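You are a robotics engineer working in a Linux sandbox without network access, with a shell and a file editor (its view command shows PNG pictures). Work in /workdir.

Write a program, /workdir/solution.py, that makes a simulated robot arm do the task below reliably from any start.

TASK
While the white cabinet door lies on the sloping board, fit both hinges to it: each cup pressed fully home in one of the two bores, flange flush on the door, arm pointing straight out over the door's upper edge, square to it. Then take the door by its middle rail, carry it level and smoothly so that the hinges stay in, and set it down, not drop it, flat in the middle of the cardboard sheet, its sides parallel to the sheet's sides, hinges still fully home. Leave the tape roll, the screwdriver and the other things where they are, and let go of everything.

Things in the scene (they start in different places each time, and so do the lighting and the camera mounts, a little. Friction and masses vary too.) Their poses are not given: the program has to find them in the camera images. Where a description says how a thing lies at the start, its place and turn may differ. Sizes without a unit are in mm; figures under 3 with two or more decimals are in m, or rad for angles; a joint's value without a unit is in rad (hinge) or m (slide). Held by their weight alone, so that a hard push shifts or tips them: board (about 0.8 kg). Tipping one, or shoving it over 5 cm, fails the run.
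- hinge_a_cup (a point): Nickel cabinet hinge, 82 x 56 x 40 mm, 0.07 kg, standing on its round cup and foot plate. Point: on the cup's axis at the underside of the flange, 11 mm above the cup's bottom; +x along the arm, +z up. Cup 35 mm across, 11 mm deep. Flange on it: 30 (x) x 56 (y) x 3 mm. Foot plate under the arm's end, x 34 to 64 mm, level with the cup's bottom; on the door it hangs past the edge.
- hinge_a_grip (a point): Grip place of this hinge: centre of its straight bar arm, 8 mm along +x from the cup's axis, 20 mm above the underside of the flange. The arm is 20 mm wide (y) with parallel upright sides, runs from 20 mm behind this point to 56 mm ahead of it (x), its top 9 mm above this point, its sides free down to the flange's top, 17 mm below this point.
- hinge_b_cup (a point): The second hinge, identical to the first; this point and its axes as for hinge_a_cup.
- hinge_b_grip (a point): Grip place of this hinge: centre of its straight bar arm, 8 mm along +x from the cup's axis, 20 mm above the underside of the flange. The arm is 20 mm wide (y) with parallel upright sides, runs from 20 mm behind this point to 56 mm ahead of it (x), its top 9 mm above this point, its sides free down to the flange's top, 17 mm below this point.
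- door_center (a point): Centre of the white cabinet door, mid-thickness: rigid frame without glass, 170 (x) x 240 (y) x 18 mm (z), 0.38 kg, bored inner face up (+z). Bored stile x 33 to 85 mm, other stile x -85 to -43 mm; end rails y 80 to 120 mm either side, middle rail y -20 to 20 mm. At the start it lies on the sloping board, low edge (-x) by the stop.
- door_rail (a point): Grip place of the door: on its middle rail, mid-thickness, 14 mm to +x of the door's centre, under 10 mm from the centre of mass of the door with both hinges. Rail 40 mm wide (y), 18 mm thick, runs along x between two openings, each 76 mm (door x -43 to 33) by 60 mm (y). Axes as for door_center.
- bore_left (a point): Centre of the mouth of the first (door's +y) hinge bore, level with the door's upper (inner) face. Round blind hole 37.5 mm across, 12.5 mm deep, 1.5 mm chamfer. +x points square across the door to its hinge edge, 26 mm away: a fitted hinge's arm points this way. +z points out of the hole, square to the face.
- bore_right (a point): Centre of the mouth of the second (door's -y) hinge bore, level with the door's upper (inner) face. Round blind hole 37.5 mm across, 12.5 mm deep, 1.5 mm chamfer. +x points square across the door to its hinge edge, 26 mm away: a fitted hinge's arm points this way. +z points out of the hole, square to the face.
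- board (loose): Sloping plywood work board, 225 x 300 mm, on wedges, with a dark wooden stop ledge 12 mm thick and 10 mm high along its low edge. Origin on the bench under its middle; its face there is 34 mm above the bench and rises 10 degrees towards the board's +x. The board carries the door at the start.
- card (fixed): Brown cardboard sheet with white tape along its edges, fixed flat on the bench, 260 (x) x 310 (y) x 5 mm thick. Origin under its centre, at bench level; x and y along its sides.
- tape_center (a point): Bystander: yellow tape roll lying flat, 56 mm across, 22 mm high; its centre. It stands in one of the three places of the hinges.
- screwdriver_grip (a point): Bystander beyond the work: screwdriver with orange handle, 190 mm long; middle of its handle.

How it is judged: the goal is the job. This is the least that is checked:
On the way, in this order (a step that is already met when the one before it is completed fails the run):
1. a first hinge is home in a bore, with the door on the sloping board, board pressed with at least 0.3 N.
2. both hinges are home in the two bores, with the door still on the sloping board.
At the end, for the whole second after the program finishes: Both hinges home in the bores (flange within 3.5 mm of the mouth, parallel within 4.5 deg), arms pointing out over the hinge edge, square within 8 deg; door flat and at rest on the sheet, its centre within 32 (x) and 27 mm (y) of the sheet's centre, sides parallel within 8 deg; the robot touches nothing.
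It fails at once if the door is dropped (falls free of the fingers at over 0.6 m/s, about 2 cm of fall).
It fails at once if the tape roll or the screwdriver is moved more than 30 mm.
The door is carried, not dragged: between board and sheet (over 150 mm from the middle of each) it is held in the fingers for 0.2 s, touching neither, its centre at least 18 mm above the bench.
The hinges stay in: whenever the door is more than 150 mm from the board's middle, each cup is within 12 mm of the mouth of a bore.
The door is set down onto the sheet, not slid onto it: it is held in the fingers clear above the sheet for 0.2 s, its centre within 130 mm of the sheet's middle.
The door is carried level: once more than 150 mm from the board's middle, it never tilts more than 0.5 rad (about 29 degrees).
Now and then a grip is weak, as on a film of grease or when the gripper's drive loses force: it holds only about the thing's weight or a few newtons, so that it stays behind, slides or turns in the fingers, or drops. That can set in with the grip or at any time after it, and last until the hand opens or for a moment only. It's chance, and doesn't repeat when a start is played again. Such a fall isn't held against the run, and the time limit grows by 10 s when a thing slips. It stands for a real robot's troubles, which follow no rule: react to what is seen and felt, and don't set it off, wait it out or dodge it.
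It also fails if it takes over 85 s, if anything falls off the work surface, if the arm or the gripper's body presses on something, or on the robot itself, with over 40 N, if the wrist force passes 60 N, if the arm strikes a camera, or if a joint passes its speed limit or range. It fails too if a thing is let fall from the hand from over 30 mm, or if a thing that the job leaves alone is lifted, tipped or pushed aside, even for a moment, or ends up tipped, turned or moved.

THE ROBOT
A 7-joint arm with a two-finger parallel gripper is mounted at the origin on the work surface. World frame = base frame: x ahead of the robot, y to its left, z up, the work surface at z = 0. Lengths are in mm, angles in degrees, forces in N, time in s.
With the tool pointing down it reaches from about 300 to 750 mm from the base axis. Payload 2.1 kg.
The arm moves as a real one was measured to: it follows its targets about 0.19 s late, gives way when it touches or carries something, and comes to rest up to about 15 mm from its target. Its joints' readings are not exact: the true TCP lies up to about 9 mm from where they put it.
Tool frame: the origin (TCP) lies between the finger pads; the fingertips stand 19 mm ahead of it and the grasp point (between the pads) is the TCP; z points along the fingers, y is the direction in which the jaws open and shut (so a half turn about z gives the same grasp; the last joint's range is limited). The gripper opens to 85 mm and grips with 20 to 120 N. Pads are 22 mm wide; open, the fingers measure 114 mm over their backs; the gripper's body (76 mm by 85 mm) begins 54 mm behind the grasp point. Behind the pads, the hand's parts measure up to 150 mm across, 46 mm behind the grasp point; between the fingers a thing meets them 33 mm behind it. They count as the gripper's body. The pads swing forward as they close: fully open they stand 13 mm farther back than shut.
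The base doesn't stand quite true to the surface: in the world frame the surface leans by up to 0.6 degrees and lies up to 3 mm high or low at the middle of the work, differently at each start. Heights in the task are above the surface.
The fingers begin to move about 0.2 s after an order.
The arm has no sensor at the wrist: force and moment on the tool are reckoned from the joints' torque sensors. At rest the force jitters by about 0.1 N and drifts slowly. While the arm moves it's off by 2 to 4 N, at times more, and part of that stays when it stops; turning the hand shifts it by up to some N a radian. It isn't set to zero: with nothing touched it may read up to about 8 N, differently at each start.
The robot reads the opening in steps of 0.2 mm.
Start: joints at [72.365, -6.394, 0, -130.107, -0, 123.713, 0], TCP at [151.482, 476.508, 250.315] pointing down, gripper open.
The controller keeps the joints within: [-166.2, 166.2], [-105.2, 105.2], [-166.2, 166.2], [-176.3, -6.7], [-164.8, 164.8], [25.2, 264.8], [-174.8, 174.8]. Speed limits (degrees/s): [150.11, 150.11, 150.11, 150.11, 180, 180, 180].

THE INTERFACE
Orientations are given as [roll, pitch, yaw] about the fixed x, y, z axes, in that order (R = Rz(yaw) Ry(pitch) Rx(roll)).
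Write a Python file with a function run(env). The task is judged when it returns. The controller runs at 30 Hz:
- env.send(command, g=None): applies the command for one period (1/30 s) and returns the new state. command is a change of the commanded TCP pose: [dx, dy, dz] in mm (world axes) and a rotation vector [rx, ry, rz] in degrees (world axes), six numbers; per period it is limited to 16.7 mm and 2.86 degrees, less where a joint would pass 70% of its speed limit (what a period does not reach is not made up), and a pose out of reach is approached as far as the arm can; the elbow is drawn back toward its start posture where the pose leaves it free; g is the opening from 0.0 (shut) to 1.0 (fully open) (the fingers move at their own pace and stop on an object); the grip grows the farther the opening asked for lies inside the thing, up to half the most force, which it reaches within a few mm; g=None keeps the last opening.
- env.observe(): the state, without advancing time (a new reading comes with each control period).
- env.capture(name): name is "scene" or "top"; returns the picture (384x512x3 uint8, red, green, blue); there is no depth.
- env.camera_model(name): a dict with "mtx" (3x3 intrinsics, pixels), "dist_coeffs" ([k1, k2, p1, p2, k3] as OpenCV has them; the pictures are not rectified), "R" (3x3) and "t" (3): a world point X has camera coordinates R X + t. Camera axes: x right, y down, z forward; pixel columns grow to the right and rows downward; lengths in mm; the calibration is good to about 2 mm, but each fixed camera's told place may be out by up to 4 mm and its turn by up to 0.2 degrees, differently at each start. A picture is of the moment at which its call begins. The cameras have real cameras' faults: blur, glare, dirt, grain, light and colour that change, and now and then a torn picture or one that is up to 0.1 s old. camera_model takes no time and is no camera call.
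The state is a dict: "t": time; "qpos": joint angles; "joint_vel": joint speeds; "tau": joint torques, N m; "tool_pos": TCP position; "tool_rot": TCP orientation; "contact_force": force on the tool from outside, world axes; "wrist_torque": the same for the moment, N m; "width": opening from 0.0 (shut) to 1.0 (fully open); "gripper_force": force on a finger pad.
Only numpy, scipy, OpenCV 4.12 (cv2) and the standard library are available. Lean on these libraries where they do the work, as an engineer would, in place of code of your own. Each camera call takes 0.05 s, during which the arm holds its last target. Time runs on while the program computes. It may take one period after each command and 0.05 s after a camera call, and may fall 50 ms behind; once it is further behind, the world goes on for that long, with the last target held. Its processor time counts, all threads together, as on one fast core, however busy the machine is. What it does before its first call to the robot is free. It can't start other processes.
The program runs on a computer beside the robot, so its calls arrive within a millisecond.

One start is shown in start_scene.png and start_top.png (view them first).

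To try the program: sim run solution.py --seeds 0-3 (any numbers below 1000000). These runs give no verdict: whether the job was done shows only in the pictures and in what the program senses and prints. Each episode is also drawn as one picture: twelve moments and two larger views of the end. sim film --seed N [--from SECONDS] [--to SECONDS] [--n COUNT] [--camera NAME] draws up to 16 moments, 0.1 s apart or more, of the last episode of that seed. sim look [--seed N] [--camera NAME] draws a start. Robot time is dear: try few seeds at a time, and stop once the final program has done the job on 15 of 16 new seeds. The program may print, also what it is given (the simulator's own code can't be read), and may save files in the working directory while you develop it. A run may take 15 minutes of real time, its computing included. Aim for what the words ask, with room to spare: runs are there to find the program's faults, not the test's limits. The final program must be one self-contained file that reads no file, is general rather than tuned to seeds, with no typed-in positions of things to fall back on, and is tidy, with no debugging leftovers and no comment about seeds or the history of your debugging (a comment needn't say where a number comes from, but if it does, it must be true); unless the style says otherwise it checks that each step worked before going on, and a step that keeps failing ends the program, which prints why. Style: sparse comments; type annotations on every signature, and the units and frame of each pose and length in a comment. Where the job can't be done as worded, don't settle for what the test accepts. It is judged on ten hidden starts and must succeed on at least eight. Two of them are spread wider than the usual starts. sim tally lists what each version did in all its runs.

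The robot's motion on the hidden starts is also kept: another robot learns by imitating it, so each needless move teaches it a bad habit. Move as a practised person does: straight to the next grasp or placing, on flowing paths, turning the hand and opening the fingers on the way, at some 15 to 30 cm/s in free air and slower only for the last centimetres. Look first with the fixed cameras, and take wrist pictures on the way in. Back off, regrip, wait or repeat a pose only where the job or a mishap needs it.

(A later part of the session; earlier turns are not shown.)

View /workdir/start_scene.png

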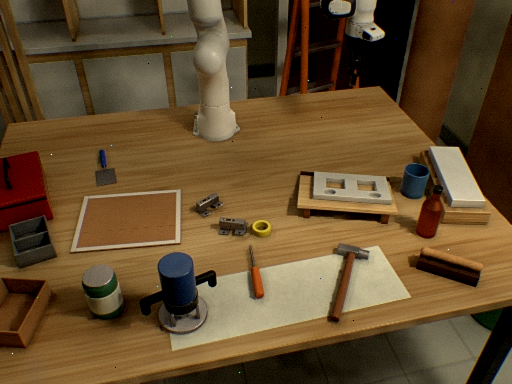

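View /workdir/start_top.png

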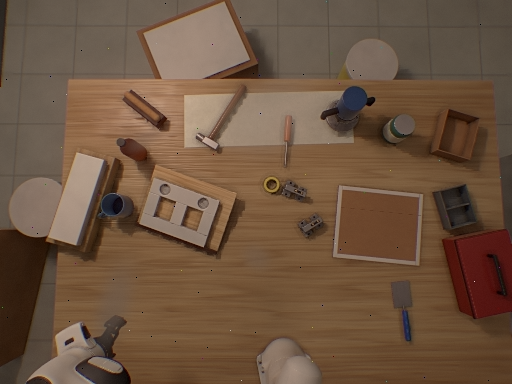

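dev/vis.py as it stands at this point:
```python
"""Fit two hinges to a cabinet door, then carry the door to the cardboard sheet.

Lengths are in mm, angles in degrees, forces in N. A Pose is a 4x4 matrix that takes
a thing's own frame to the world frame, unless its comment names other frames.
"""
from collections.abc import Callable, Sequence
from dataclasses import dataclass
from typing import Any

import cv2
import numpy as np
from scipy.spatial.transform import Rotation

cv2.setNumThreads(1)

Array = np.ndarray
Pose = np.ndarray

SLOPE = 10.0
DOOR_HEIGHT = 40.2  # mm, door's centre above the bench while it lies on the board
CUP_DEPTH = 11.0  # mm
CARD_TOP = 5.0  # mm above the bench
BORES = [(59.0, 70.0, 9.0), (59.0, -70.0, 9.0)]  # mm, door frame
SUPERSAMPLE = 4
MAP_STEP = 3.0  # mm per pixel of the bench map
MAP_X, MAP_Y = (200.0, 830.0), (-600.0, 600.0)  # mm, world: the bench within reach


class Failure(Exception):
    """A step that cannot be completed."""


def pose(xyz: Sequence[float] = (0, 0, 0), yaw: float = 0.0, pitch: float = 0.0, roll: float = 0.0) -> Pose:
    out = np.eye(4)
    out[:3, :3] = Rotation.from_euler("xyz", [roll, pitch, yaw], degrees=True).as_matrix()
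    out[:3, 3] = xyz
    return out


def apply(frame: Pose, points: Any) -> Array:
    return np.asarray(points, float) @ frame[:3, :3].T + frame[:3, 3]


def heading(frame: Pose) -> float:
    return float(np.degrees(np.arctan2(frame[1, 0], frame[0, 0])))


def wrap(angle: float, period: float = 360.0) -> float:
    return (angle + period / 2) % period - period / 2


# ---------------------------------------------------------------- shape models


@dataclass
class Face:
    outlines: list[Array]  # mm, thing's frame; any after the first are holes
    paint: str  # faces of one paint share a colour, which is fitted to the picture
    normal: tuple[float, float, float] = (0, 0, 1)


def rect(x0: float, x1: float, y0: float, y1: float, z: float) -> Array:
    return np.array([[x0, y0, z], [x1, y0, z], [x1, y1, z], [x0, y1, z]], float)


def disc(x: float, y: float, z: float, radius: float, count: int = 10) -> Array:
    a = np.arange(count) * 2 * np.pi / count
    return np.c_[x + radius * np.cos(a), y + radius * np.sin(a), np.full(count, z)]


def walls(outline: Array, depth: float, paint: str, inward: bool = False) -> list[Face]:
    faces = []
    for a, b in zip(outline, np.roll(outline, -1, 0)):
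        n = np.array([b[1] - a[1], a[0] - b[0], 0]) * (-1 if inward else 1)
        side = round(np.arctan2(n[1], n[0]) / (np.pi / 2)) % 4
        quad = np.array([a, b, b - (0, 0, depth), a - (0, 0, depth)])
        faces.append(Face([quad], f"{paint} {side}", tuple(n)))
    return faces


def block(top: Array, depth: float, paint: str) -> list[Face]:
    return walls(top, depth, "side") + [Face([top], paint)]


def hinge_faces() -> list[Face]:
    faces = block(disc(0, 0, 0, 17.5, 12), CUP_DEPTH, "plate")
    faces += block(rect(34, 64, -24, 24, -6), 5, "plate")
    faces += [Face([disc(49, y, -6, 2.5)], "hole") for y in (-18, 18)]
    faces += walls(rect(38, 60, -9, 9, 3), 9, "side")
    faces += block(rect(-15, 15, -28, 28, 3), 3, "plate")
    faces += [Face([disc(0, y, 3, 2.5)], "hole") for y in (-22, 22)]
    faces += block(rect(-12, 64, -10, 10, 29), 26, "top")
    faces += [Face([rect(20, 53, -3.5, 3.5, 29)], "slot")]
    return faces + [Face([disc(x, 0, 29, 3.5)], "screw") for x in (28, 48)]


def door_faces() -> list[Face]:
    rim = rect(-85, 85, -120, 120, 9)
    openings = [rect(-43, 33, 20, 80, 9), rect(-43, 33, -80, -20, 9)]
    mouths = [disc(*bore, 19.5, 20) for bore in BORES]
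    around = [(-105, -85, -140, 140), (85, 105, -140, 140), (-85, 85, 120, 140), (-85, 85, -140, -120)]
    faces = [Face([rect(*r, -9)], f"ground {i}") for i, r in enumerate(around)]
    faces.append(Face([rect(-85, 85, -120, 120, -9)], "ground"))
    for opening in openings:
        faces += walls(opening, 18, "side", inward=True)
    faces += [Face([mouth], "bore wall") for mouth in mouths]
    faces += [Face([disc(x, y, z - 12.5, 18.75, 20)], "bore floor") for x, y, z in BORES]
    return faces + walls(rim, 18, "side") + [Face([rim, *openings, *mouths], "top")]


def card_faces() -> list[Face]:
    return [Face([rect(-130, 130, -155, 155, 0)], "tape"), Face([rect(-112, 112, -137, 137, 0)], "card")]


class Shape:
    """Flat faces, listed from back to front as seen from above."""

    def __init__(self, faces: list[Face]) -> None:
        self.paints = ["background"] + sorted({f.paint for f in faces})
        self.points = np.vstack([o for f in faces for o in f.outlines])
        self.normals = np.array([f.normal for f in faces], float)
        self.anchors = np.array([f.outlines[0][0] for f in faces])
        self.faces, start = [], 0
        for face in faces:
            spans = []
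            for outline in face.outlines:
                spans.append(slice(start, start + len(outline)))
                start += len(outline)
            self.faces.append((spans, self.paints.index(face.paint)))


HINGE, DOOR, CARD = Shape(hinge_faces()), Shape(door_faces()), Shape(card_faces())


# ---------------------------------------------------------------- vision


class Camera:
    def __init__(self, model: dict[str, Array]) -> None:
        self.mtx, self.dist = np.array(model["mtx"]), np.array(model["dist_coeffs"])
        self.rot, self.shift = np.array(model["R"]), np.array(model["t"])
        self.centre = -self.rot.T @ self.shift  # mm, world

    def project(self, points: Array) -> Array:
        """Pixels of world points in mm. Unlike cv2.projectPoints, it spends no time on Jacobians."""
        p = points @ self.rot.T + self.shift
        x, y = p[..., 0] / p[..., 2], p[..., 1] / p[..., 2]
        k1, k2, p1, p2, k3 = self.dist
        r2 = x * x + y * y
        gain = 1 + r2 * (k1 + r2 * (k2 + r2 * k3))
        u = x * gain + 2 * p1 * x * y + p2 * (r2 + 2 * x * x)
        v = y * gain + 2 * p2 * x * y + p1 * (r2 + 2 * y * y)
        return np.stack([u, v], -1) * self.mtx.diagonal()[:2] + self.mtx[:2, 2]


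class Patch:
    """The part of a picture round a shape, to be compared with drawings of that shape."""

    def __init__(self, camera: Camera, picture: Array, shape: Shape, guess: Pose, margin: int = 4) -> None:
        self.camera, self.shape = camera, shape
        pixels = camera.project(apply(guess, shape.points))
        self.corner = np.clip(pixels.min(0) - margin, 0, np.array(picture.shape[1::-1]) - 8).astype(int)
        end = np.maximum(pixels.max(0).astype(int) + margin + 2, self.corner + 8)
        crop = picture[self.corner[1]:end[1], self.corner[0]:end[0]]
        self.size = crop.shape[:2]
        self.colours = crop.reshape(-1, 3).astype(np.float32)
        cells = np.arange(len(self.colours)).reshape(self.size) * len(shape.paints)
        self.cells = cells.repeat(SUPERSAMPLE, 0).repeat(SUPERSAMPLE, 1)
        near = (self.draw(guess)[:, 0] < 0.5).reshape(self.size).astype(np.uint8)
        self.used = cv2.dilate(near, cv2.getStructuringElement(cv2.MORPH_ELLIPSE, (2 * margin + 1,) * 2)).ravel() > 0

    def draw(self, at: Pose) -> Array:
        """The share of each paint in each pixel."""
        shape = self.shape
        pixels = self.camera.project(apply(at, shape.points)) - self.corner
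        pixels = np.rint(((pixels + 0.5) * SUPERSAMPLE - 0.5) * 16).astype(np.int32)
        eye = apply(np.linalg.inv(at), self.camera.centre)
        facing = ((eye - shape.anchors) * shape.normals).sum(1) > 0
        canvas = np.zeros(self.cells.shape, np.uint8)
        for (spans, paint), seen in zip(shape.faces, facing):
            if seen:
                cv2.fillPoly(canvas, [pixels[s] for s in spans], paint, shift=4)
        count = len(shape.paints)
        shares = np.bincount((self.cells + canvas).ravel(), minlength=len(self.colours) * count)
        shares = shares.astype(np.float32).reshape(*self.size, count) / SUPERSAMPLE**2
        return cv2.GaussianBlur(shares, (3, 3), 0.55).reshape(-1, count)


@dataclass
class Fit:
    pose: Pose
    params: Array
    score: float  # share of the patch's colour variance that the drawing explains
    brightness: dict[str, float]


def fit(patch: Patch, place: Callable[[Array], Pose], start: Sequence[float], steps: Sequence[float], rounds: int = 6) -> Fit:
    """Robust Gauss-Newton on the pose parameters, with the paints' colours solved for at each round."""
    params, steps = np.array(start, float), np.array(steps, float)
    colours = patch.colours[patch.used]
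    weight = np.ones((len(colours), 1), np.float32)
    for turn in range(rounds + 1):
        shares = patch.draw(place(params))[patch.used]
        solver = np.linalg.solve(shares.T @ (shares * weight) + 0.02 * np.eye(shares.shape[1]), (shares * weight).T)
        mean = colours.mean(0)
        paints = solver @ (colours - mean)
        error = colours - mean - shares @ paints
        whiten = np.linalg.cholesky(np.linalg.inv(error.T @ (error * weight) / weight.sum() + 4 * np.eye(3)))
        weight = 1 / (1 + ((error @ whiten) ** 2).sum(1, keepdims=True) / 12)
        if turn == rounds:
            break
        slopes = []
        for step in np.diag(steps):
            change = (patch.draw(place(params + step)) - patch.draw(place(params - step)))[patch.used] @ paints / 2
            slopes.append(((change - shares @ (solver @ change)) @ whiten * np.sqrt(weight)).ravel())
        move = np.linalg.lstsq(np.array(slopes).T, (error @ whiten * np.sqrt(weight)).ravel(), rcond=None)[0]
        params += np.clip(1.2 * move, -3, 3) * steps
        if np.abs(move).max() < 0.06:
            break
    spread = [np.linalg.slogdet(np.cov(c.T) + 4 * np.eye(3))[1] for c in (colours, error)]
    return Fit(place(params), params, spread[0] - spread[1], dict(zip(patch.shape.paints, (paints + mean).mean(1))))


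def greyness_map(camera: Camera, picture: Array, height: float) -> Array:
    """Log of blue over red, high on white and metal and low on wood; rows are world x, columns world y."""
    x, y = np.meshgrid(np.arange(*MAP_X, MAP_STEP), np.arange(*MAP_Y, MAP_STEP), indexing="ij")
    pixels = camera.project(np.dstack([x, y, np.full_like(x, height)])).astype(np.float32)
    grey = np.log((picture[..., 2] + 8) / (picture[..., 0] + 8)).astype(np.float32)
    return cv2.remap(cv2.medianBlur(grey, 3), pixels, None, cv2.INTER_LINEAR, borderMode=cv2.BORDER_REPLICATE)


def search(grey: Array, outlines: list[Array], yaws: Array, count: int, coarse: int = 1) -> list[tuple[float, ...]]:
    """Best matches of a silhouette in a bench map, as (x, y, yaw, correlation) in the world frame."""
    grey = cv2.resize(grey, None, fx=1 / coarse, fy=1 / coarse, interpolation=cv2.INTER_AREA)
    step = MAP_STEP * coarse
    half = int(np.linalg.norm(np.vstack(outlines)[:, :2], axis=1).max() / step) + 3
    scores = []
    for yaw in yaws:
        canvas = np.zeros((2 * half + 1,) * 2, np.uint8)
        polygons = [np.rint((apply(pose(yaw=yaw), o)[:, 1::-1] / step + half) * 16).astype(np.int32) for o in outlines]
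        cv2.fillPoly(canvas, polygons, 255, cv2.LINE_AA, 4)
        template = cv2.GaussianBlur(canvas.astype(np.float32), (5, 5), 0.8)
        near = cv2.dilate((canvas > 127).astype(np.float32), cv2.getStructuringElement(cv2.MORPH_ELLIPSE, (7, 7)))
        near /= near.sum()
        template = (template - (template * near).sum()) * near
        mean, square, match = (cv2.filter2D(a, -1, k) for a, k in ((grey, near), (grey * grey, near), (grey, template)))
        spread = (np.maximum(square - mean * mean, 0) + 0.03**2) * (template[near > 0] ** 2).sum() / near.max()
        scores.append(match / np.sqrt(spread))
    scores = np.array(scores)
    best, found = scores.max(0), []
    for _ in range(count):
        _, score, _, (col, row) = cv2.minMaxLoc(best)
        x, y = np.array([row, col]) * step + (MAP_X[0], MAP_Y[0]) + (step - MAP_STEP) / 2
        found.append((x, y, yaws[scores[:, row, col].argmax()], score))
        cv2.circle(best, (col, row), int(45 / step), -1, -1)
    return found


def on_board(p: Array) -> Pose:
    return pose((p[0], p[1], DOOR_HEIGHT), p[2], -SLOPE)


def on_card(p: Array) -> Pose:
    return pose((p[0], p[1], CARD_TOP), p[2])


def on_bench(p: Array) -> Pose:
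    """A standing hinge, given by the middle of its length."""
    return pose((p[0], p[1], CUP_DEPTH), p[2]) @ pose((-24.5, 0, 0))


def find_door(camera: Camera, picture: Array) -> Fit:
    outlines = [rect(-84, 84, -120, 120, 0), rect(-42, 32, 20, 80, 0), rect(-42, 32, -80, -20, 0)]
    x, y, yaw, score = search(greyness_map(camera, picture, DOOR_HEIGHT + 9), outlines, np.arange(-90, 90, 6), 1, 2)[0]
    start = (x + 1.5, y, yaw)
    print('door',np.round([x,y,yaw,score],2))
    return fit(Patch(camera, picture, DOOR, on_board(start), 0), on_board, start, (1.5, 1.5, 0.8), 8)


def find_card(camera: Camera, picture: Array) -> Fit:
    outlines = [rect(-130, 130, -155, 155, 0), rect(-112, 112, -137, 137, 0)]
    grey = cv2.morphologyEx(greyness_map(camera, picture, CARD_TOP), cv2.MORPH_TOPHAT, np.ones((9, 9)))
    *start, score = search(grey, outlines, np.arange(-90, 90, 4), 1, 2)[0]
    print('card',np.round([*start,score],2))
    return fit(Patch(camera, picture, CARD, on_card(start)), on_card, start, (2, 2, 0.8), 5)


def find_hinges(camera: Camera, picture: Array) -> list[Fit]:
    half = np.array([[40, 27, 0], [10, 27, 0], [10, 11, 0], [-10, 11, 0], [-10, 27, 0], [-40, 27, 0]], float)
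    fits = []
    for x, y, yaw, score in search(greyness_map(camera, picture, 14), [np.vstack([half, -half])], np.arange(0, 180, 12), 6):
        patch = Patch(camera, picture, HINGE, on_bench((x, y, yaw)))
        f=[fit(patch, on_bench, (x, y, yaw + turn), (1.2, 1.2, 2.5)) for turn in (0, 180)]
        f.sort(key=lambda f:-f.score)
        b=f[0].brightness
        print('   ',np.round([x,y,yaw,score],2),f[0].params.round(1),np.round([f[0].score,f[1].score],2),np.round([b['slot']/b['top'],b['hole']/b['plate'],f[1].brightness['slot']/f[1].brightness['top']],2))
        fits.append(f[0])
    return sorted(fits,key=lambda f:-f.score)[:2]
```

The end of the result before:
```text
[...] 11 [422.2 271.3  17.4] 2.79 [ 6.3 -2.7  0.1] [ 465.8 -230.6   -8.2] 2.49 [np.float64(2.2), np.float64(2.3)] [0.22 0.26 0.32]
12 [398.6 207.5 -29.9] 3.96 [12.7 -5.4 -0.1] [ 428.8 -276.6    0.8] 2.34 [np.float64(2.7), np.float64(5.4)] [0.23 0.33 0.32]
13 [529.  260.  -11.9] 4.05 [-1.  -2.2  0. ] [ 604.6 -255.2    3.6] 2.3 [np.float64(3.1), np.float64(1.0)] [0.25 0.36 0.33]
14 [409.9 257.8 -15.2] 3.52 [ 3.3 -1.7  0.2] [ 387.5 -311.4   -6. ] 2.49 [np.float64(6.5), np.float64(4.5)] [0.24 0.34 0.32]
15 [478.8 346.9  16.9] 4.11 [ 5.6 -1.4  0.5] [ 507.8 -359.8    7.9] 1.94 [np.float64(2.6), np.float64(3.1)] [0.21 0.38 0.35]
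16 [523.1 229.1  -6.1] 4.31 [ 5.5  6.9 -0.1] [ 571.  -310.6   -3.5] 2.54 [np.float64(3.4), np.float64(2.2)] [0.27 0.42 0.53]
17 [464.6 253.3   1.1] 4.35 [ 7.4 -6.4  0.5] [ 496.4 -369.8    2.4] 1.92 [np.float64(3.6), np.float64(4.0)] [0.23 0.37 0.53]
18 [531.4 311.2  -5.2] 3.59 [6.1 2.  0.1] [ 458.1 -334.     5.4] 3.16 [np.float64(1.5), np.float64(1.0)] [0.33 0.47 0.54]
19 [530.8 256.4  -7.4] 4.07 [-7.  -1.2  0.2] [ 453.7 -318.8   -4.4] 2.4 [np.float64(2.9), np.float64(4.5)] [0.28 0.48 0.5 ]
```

```bash
cd /workdir; sed -i "/^ *print(/d" dev/vis.py; cat > dev/exp1_tail.py <<'E'

import pickle
def run(env):
    cams={n:Camera(env.camera_model(n)) for n in ('top','scene')}
    im={n:np.median([env.capture(n) for _ in range(3)],0).astype('f4') for n in cams}
    D=find_door(cams['top'],im['top']); H=find_hinges(cams['top'],im['top'])
    log=[];pics=[]
    s=env.observe()
    cur=np.array([151.482,476.508,250.315,72.365,0,0.])
    rot=lambda v: Rotation.from_rotvec([v[4],v[5],0],degrees=True)*Rotation.from_euler('xyz',[180,0,v[3]],degrees=True)
    def step(v,g,tag):
        nonlocal cur,s
        s=env.send(np.r_[v[:3]-cur[:3],(rot(v)*rot(cur).inv()).as_rotvec(degrees=True)],g); cur=v.copy()
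        log.append((tag,cur,s))
    def go(v,T,g=None,tag='',wait=0):
        a=cur.copy(); n=int(T*30); v=np.array(v,float)
        for i in range(1,n+1):
            u=i/n; step(a+(v-a)*u**3*(10-15*u+6*u*u),g,tag)
        for i in range(int(wait*30)): step(v,g,tag+'w')
        print(tag,round(s['t'],2),(s['tool_pos']-v[:3]).round(1),(Rotation.from_euler('xyz',s['tool_rot'],degrees=True)*rot(v).inv()).as_rotvec(degrees=True).round(2),s['contact_force'].round(1),s['wrist_torque'].round(2),round(s['width']*85,1),round(s['gripper_force'],1))
    def snap(tag): pics.append((tag,s,{n:env.capture(n) for n in cams}))
    def tool(T,yaw):
        z=T[:3,2]; ax=np.cross([0,0,1],z); a=np.degrees(np.arcsin(np.linalg.norm(ax))); ax=ax/max(np.linalg.norm(ax),1e-9)*a
        return np.r_[T[:3,3],yaw,ax[:2]]
    h=min(H,key=lambda f:abs(wrap(f.params[2]))); y=wrap(h.params[2]); print(h.params,D.params)
    G=pose((8,0,27))
    g=tool(h.pose@G,y)
    go(g+[0,0,80,0,0,0],2.6,0.6,'above',0.8); snap('above')
    go(g,0.9,None,'down',0.8); snap('down')
    go(g,0.1,0.0,'close',1.0); snap('closed')
    go(g+[0,0,90,0,0,0],0.9,None,'lift',0.6); snap('lift')
    B=D.pose@pose(BORES[0]); dy=D.params[2]
    go(tool(B@pose((0,0,35),pitch=0)@G,dy),2.2,None,'hover0',0.8); snap('hover0')
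    go(tool(B@pose((4,0,25),pitch=-10)@G,dy),0.7,None,'hover',0.8); snap('hover')
    go(tool(B@pose((4,0,0),pitch=-10)@G,dy),1.5,None,'touch',0.5); snap('touch')
    go(tool(B@pose((-6,0,-2),pitch=-10)@G,dy),1.5,None,'slide',0.5); snap('slide')
    go(tool(B@pose((0,0,-8))@G,dy),1.0,None,'press',0.5); snap('press')
    go(cur,0.1,0.55,'open',1.0); snap('open')
    go(cur+[0,0,80,0,0,0],0.9,None,'up',0.5); snap('up')
    pickle.dump((log,pics,{n:env.camera_model(n) for n in cams},im,D.params,h.params),open('dev/exp1.pkl','wb'))
E
cat dev/vis.py dev/exp1_tail.py > dev/exp1.py; sim run dev/exp1.py --seeds 1
cat > dev/p1.py <<'E'
import sys,pickle; sys.path.insert(0,'dev')
from vis import *
log,pics,cm,im,D,h=pickle.load(open('dev/exp1.pkl','rb'))
rows=[]
for n in ('scene','top'):
    c=Camera(cm[n]); L=[]
    for tag,s,p in pics:
        u,v=c.project(s['tool_pos']).astype(int)
        L.append(cv2.resize(p[n][v-45:v+35,u-40:u+40,::-1],None,fx=4.8,fy=4.8,interpolation=cv2.INTER_CUBIC))
    L=L[1:]
    rows+=[np.hstack(L[:5]),np.hstack(L[5:])]
cv2.imwrite('dev/a.png',np.vstack(rows))
E
python dev/p1.py; python -c "import matplotlib"
```

View /workdir/dev/a.png

```text
seed 1: ran (23.23 s, 0.33 s of it while the program computed)
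  peaks (forces smoothed over 0.04 s; joint_speed as a share of its limit): {'wrist_N': 30.53, 'joint_speed': 0.37}
  printed:
    [610.61275902 -97.67512046   9.74880477] [476.03232492 234.89210993 -14.1072923 ]
    above 4.03 [-5.7  8.3 -5.4] [ 0.04 -0.41  0.34] [-4.9 -2.6 -2.6] [-0.01  0.33 -0.23] 51.0 0.0
    down 5.83 [-3.8  6.9 20.9] [ 0.22 -0.19  0.19] [-7.8 -4.  15.3] [-0.43  0.92 -0.46] 51.0 7.8
    close 7.03 [ 1.1  0.6 23.8] [-0.17 -1.06  0.21] [-6.6 -5.8 15. ] [-0.73  0.6  -0.32] 0.2 8.2
    lift 8.63 [-1.   8.7 -2.2] [ 0.33 -0.67  0.35] [-4.1 -4.1 -0.7] [-0.05  0.16 -0.38] 0.0 0.0
    hover0 11.73 [-10.9   5.1  -1.4] [0.03 0.88 0.34] [-5.3 -3.5 -2.9] [ 0.17  0.44 -0.48] 0.0 0.0
    hover 13.33 [-6.8  6.2 -2.3] [-0.65  1.22 -0.13] [-7.3 -1.8 -0.8] [ 0.21  0.42 -0.44] 0.0 0.0
    touch 15.43 [-9.6  4.4 -0.7] [-0.66  1.22  0.02] [-7.2 -2.1 -2. ] [ 0.27  0.51 -0.47] 0.0 0.0
    slide 17.53 [-6.2  6.  -0.7] [-0.79  1.05  0.02] [-8.  -3.  -1.7] [ 0.27  0.48 -0.58] 0.0 0.0
    press 19.13 [-6.3  3.7  0. ] [-0.45 -0.99 -0.33] [-6.2 -5.4 -1.7] [ 0.08  0.36 -0.66] -0.0 0.2
    open 20.33 [-6.9  3.2 -0.7] [-0.49 -0.68 -0.37] [-6.7 -5.6 -2.5] [ 0.18  0.46 -0.71] 46.8 0.0
    up 21.83 [-0.3  6.  -2.4] [-0.51 -1.01 -0.45] [-6.5 -2.5 -1.5] [ 0.17  0.38 -0.47] 46.8 0.0
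seed 1 drawn, picture: /workdir/pics/film_21_1.png
1 run
Traceback (most recent call last):
  File "<string>", line 1, in <module>
    import matplotlib
ModuleNotFoundError: No module named 'matplotlib'
```

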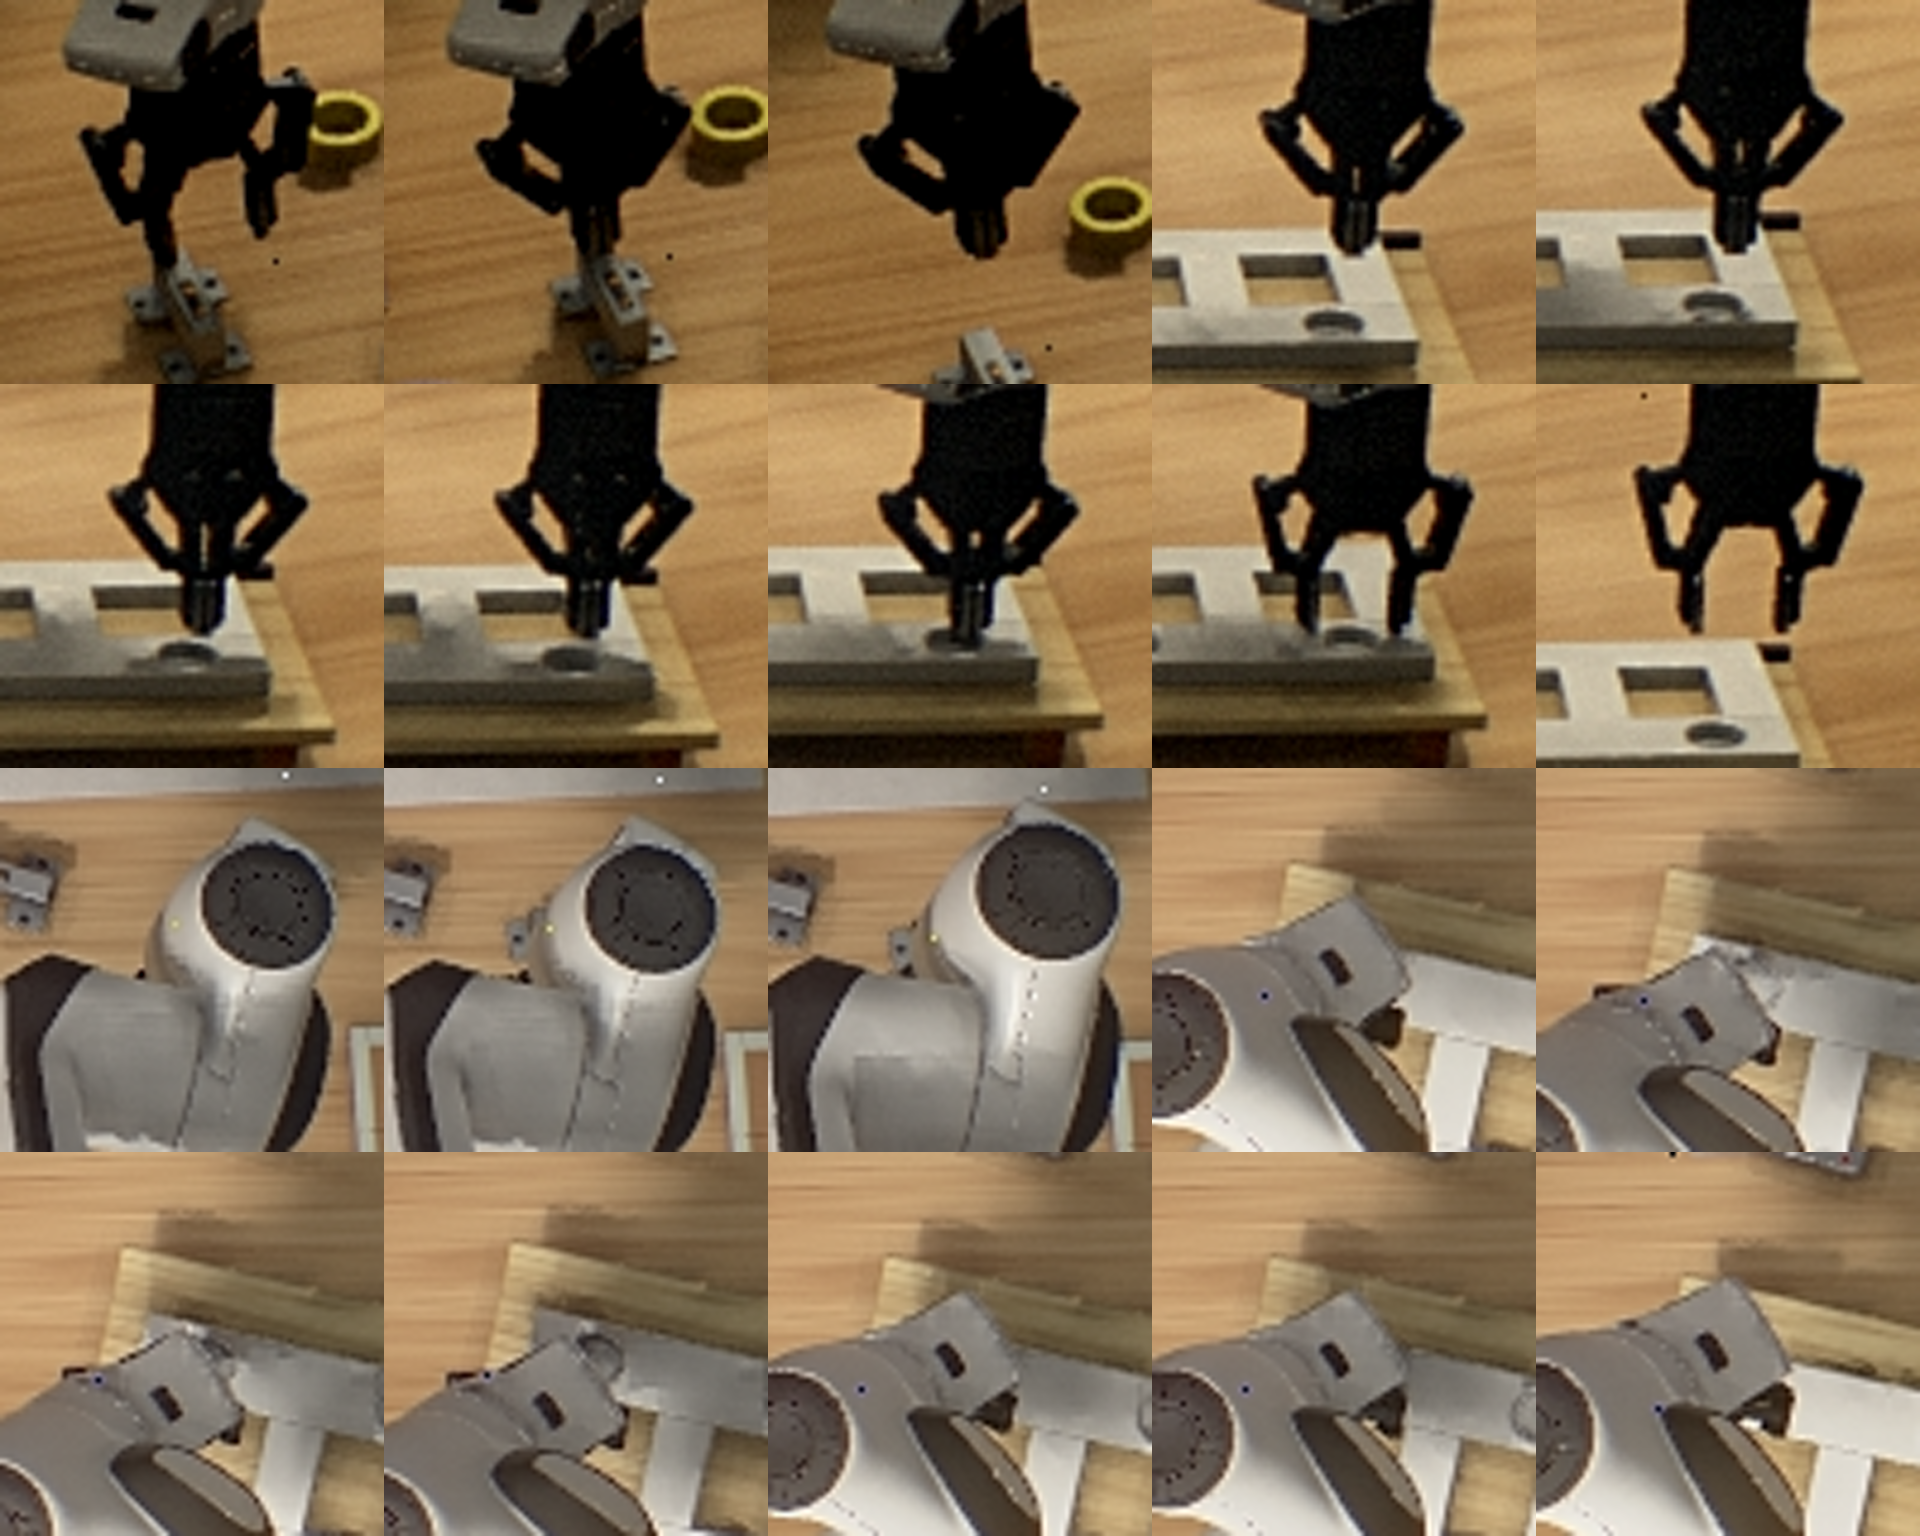

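```bash
cd /workdir; cat > dev/plot.py <<'E'
import numpy as np,cv2
def plot(t,panels,fn,tags=None,W=1900,H=260):
    out=[];t=np.array(t);X=((t-t[0])/(t[-1]-t[0])*(W-70)+60)
    for name,Y,*lim in panels:
        Y=np.array(Y,float).reshape(len(t),-1); im=np.full((H,W,3),255,'u1'); lo,hi=lim[0] if lim else (Y.min(),Y.max()+1e-6)
        f=lambda y:H-10-(y-lo)/(hi-lo)*(H-30)
        st=10**np.floor(np.log10((hi-lo)/2)); st*=2 if (hi-lo)/st>10 else 1
        for v in np.arange(np.ceil(lo/st)*st,hi,st):
            cv2.line(im,(60,int(f(v))),(W,int(f(v))),(150,)*3 if abs(v)<1e-9 else (225,)*3); cv2.putText(im,f'{v:.4g}',(2,int(f(v))+4),0,.4,(0,0,0))
        for s in range(int(t[0])+1,int(t[-1])+1):
            x=int(np.interp(s,t,X)); cv2.line(im,(x,0),(x,H),(225,)*3); cv2.putText(im,str(s),(x,H-2),0,.4,(0,0,0))
        if tags:
            for i in range(1,len(t)):
                if tags[i]!=tags[i-1]: cv2.line(im,(int(X[i]),0),(int(X[i]),H),(220,180,220)); cv2.putText(im,tags[i],(int(X[i]),24+10*(i%3)),0,.35,(120,0,120))
        for y,c in zip(Y.T,[(0,0,220),(0,160,0),(220,0,0),(0,150,200),(160,160,0),(160,0,160),(0,0,0)]):
            cv2.polylines(im,[np.c_[X,f(y)].round().astype('i4')],False,c,1,cv2.LINE_AA)
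        cv2.putText(im,name,(62,12),0,.5,(0,0,0)); out.append(im)
    cv2.imwrite(fn,np.vstack(out))
E
cat > dev/p2.py <<'E'
import sys,pickle; sys.path.insert(0,'dev')
from plot import *
log,*_=pickle.load(open('dev/exp1.pkl','rb'))
t=np.array([l[2]['t'] for l in log]); c=np.array([l[1] for l in log]); g=lambda k:np.array([l[2][k] for l in log])
cd=np.array([np.interp(t-0.16,t,c[:,i]) for i in range(3)]).T
plot(t,[('vel cmd/meas',np.c_[np.gradient(c[:,:3],t,axis=0),np.gradient(g('tool_pos'),t,axis=0)]),('err vs delayed',g('tool_pos')-cd),('F',g('contact_force')),('M',g('wrist_torque')),('qd',g('joint_vel'),(-15,15)),('w',np.c_[g('width')*85,g('gripper_force')])],'dev/a.png',[l[0] for l in log])
E
python dev/p2.py
```

View /workdir/dev/a.png

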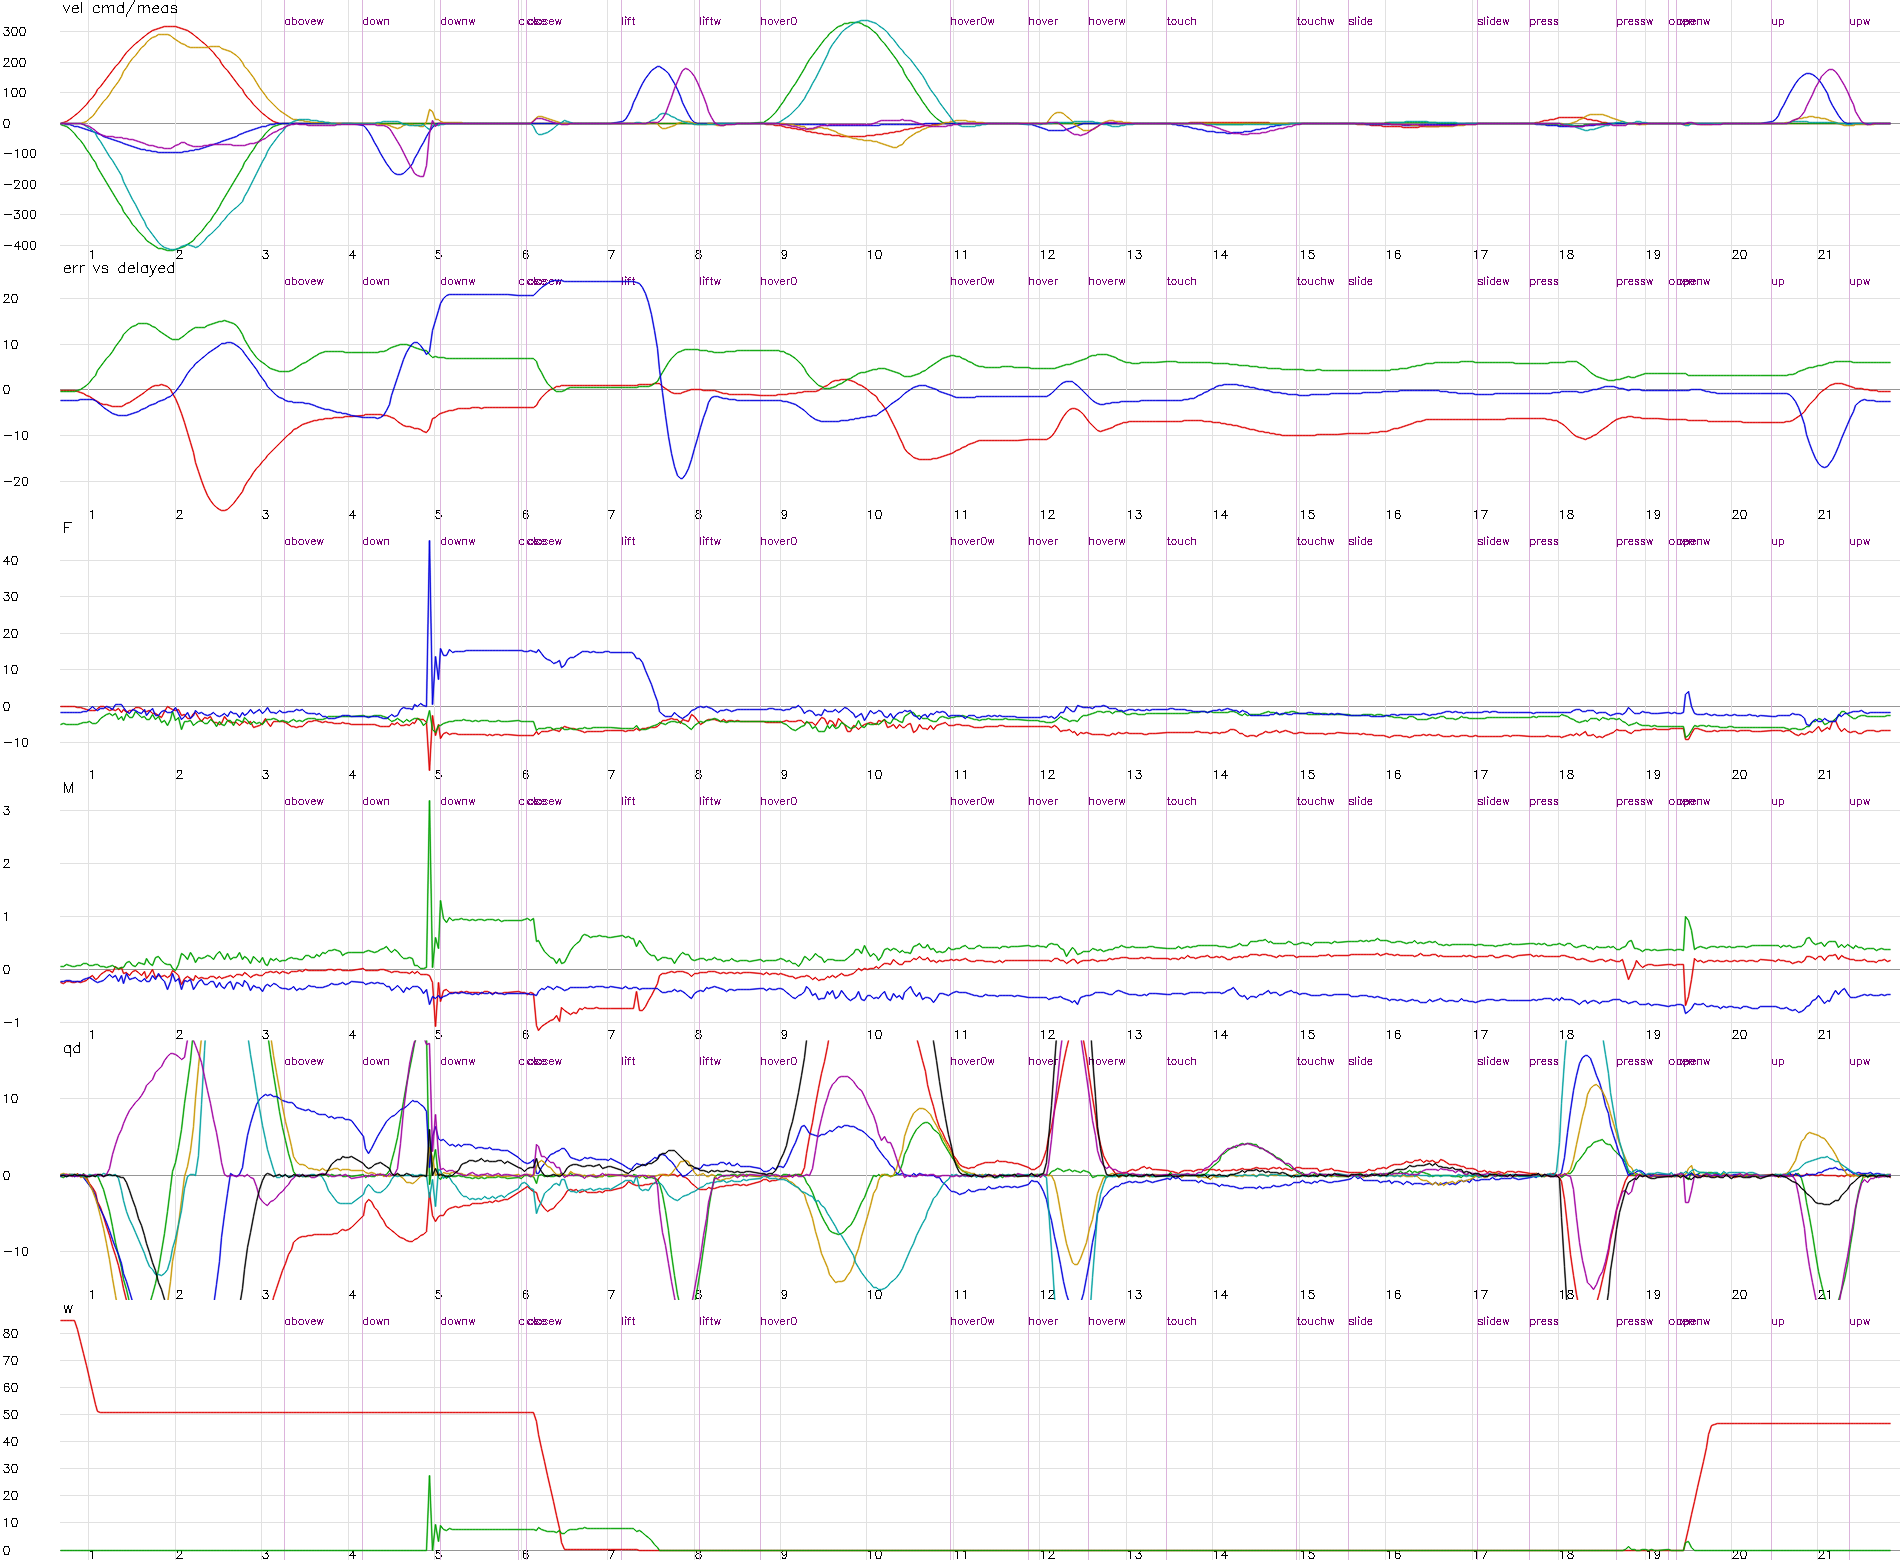

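```bash
cd /workdir; cat > dev/g1.py <<'E'
import sys,pickle; sys.path.insert(0,'dev')
from vis import *
log,pics,cm,im,D,h=pickle.load(open('dev/exp1.pkl','rb'))
c=Camera(cm['scene'])
def slab(profile,half):
    p=np.array(profile,float); a,b=(np.c_[np.full(len(p),x),p] for x in (-half,half))
    return [a,b]+[np.array([a[i-1],a[i],b[i],b[i-1]]) for i in range(len(p))]
def bar(a,b,r):
    a,b=np.array(a),np.array(b); d=(b-a)/np.linalg.norm(b-a)*r; n=d[::-1]*(1,-1)
    return [a+n,a-d,a-n,b-n,b+d,b+n]
P0=dict(pt=7.5,f0=8.,f1=18.,f2=6.5,ft=14.5,fh=22.,r1=5.,r2=6.,h1=17.,h2=10.,h3=12.,bz=54.,by=37.,bx=30.,dr=31.5,da=-7.)
def hand(w,pt,f0,f1,f2,ft,fh,r1,r2,h1,h2,h3,bz,by,bx,dr,da):
    A=np.array([12.7,82.4]); F=np.array([w/2+f0,82.4-np.sqrt(57.15**2-(w/2-5)**2)]); tip=F[1]-44.5
    ang=np.arctan2(F[1]-A[1],F[0]-A[0])+np.radians(49+da)
    B=np.array([30.6,88.9]); E=B+dr*np.array([np.cos(ang),np.sin(ang)]); J=F+(f1,f2)
    parts=[([(w/2,tip),(w/2+pt,tip),(w/2+ft,tip+fh),(w/2+ft,F[1]),(w/2,tip+37.5)],11),(bar(A,F,r1),h1),(bar(F,J,r2),h3),(bar(J,E,r2),h2),(bar(B,E,r2),h2),([(0,bz),(by-15,bz),(by,bz+20),(by,150),(0,150)],bx)]
    out=[]
    for s in (1,-1):
        for pr,hf in parts:
            out+=[Face([o],'black',(0,0,0)) for o in slab(np.array(pr)*(s,1),hf)]
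    return out
import vis
src=open('dev/vis.py').read().replace('.sum(1) > 0','.sum(1) >= 0'); exec(src)
def hp(s):
    T=pose(s['tool_pos'],*s['tool_rot'][::-1]); return T@pose(roll=180)
use=[0,1,3,4,5,9,10]
off={i:np.zeros(2) for i in use}
def placer(T):
    r=T[:3,3]-c.centre; a=np.cross(r,[0,0,1]); a/=np.linalg.norm(a); b=np.cross(a,r); b/=np.linalg.norm(b)
    return lambda p: pose(p[0]*a+p[1]*b)@T
def mk(i,P):
    tag,s,p=pics[i]; S=Shape(hand(s['width']*85,**P)); pl=placer(hp(s))
    pa=Patch(c,np.minimum(p['scene'],45).astype('f4'),S,pl(off[i]),5)
    top=c.project(apply(pl(off[i]),(0,0,95)))[1]-pa.corner[1]
    pa.used&=(np.arange(len(pa.used))//pa.size[1])>top
    return pa,pl
P=dict(P0)
for step in (2,2,1,1):
    PA={}
    for i in use:
        for _ in range(3):
            pa,pl=mk(i,P); off[i]=fit(pa,pl,off[i],(2,2)).params
        PA[i]=pa,pl
    def sc(P):
        r=[]
        for i in use:
            pa,pl=PA[i]; pa.shape=Shape(hand(pics[i][1]['width']*85,**P)); r.append(fit(pa,pl,off[i],(1,1),0).score)
        return np.mean(r)
    b=sc(P)
    for key in P:
        for s in (step,-step):
            while True:
                Q={**P,key:P[key]+s}; v=sc(Q)
                if v>b+1e-4: b,P=v,Q
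                else: break
    print(b,P,{i:o.round(1).tolist() for i,o in off.items()})
L=[];M=[]
for i in (0,3,4,10):
    pa,pl=mk(i,P); u,v=pa.corner; H,W=pa.size
    a=(pics[i][2]['scene'][v:v+H,u:u+W,::-1]/255.)**.6*255
    a=cv2.resize(a.astype('u1'),None,fx=9,fy=9,interpolation=cv2.INTER_CUBIC); m=cv2.resize(pa.draw(pl(off[i]))[:,1].reshape(H,W),None,fx=9,fy=9,interpolation=cv2.INTER_CUBIC)>.5
    cv2.drawContours(a,cv2.findContours(m.astype('u1'),cv2.RETR_LIST,1)[0],-1,(0,255,0))
    z=np.zeros((750,500,3),'u1'); a=a[:750,:500]; z[:a.shape[0],:a.shape[1]]=a; L.append(z)
cv2.imwrite('dev/a.png',np.hstack(L))
E
OPENBLAS_NUM_THREADS=1 python dev/g1.py
```

View /workdir/dev/a.png

```text
1.4752620033772996 {'pt': 5.5, 'f0': 10.0, 'f1': 18.0, 'f2': 6.5, 'ft': 12.5, 'fh': 12.0, 'r1': 5.0, 'r2': 6.0, 'h1': 15.0, 'h2': 8.0, 'h3': 10.0, 'bz': 66.0, 'by': 31.0, 'bx': 30.0, 'dr': 33.5, 'da': -9.0} {0: [7.0, -0.8], 1: [7.2, -0.4], 3: [7.0, -3.3], 4: [3.0, 0.7], 5: [3.0, 0.9], 9: [2.8, 1.8], 10: [2.9, 1.6]}
1.6677963057611183 {'pt': -0.5, 'f0': 8.0, 'f1': 20.0, 'f2': 6.5, 'ft': 10.5, 'fh': 10.0, 'r1': 5.0, 'r2': 4.0, 'h1': 13.0, 'h2': 10.0, 'h3': 10.0, 'bz': 66.0, 'by': 31.0, 'bx': 26.0, 'dr': 35.5, 'da': -7.0} {0: [7.0, -2.0], 1: [7.2, -1.0], 3: [6.7, -3.1], 4: [2.7, 0.6], 5: [3.0, 0.9], 9: [2.7, -0.3], 10: [3.0, -1.2]}
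1.8167372930002963 {'pt': -0.5, 'f0': 7.0, 'f1': 19.0, 'f2': 4.5, 'ft': 10.5, 'fh': 11.0, 'r1': 5.0, 'r2': 4.0, 'h1': 13.0, 'h2': 10.0, 'h3': 7.0, 'bz': 64.0, 'by': 32.0, 'bx': 22.0, 'dr': 34.5, 'da': -4.0} {0: [7.1, -3.3], 1: [7.2, -2.5], 3: [6.8, -3.5], 4: [3.2, 0.5], 5: [3.3, 0.3], 9: [3.3, -1.0], 10: [3.4, -1.4]}
1.9006440024602809 {'pt': -0.5, 'f0': 7.0, 'f1': 18.0, 'f2': 3.5, 'ft': 10.5, 'fh': 12.0, 'r1': 5.0, 'r2': 4.0, 'h1': 13.0, 'h2': 10.0, 'h3': 7.0, 'bz': 62.0, 'by': 33.0, 'bx': 19.0, 'dr': 33.5, 'da': -2.0} {0: [6.9, -3.7], 1: [7.1, -3.2], 3: [6.9, -3.9], 4: [3.2, 0.1], 5: [3.3, 0.0], 9: [3.3, -1.3], 10: [3.4, -1.6]}
```

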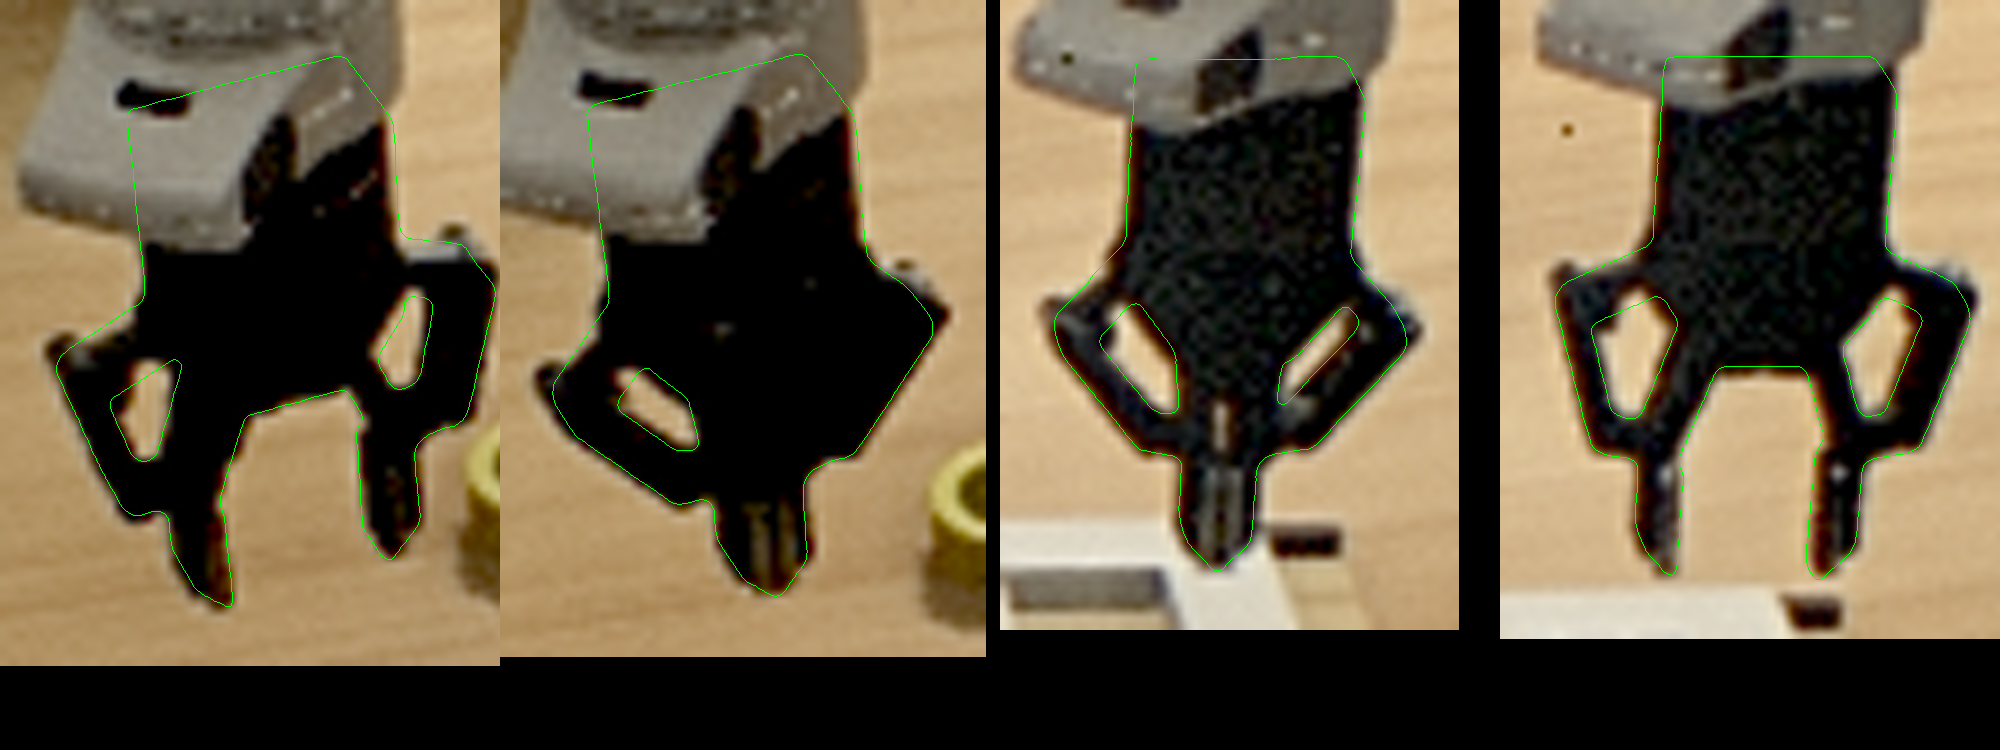

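```bash
cd /workdir; cat > dev/id.py <<'E'
import sys,pickle; sys.path.insert(0,'dev')
from plot import *
from scipy.optimize import least_squares
log,*_=pickle.load(open('dev/exp1.pkl','rb'))
t=np.array([l[2]['t'] for l in log]); c=np.array([l[1] for l in log]); g=lambda k:np.array([l[2][k] for l in log])
P=g('tool_pos'); ok=(t<4.8)|(t>8.3)
def sim(p,u):
    d,w,z,f,b=p; ts=np.arange(t[0],t[-1],.005); U=np.interp(ts-d,t,u); x=u[0]+b;v=0;X=[]
    for a in U:
        acc=w*w*(a+b-x)-2*z*w*v; v+=acc*.005; v=np.sign(v)*max(abs(v)-f*w*w*.005,0); x+=v*.005; X.append(x)
    return np.interp(t,ts,X)
for i in range(3):
    r=least_squares(lambda p:(sim(p,c[:,i])-P[:,i])[ok],[.08,9,.5,3,0],loss='soft_l1',diff_step=1e-2,x_scale=[.02,1,.1,1,1]); print(r.x.round(3),np.abs(r.fun).mean())
print(g('qpos')[::45].round())
E
python dev/id.py
```

```text
[-0.048 15.675  1.857 -0.213 -6.634] 3.0601477086179143
[ 0.049  9.493  0.631 -0.44   5.787] 1.5103696941545992
[ 0.095  9.863  0.615  1.859 -2.865] 1.6161179801370973
[[  72.   -6.    0. -130.   -0.  124.   -0.]
 [  45.  -14.  -21. -149.   -7.  134.   -9.]
 [  12.   21.  -22. -118.   11.  137.  -27.]
 [   2.   27.  -11. -117.    9.  143.  -25.]
 [  -3.   27.   -7. -117.    5.  144.  -23.]
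 [  -5.   19.   -5. -116.    3.  136.  -21.]
 [  11.   16.    2. -124.   -4.  143.   18.]
 [  29.   19.    1. -120.  -12.  145.   53.]
 [  39.   19.   -8. -124.  -26.  153.   68.]
 [  40.   22.   -9. -124.  -26.  156.   69.]
 [  41.   22.  -11. -124.  -26.  156.   69.]
 [  43.   22.  -12. -125.  -26.  157.   70.]
 [  34.   24.   -5. -120.  -12.  151.   55.]
 [  34.   20.   -5. -118.  -11.  145.   53.]]
```

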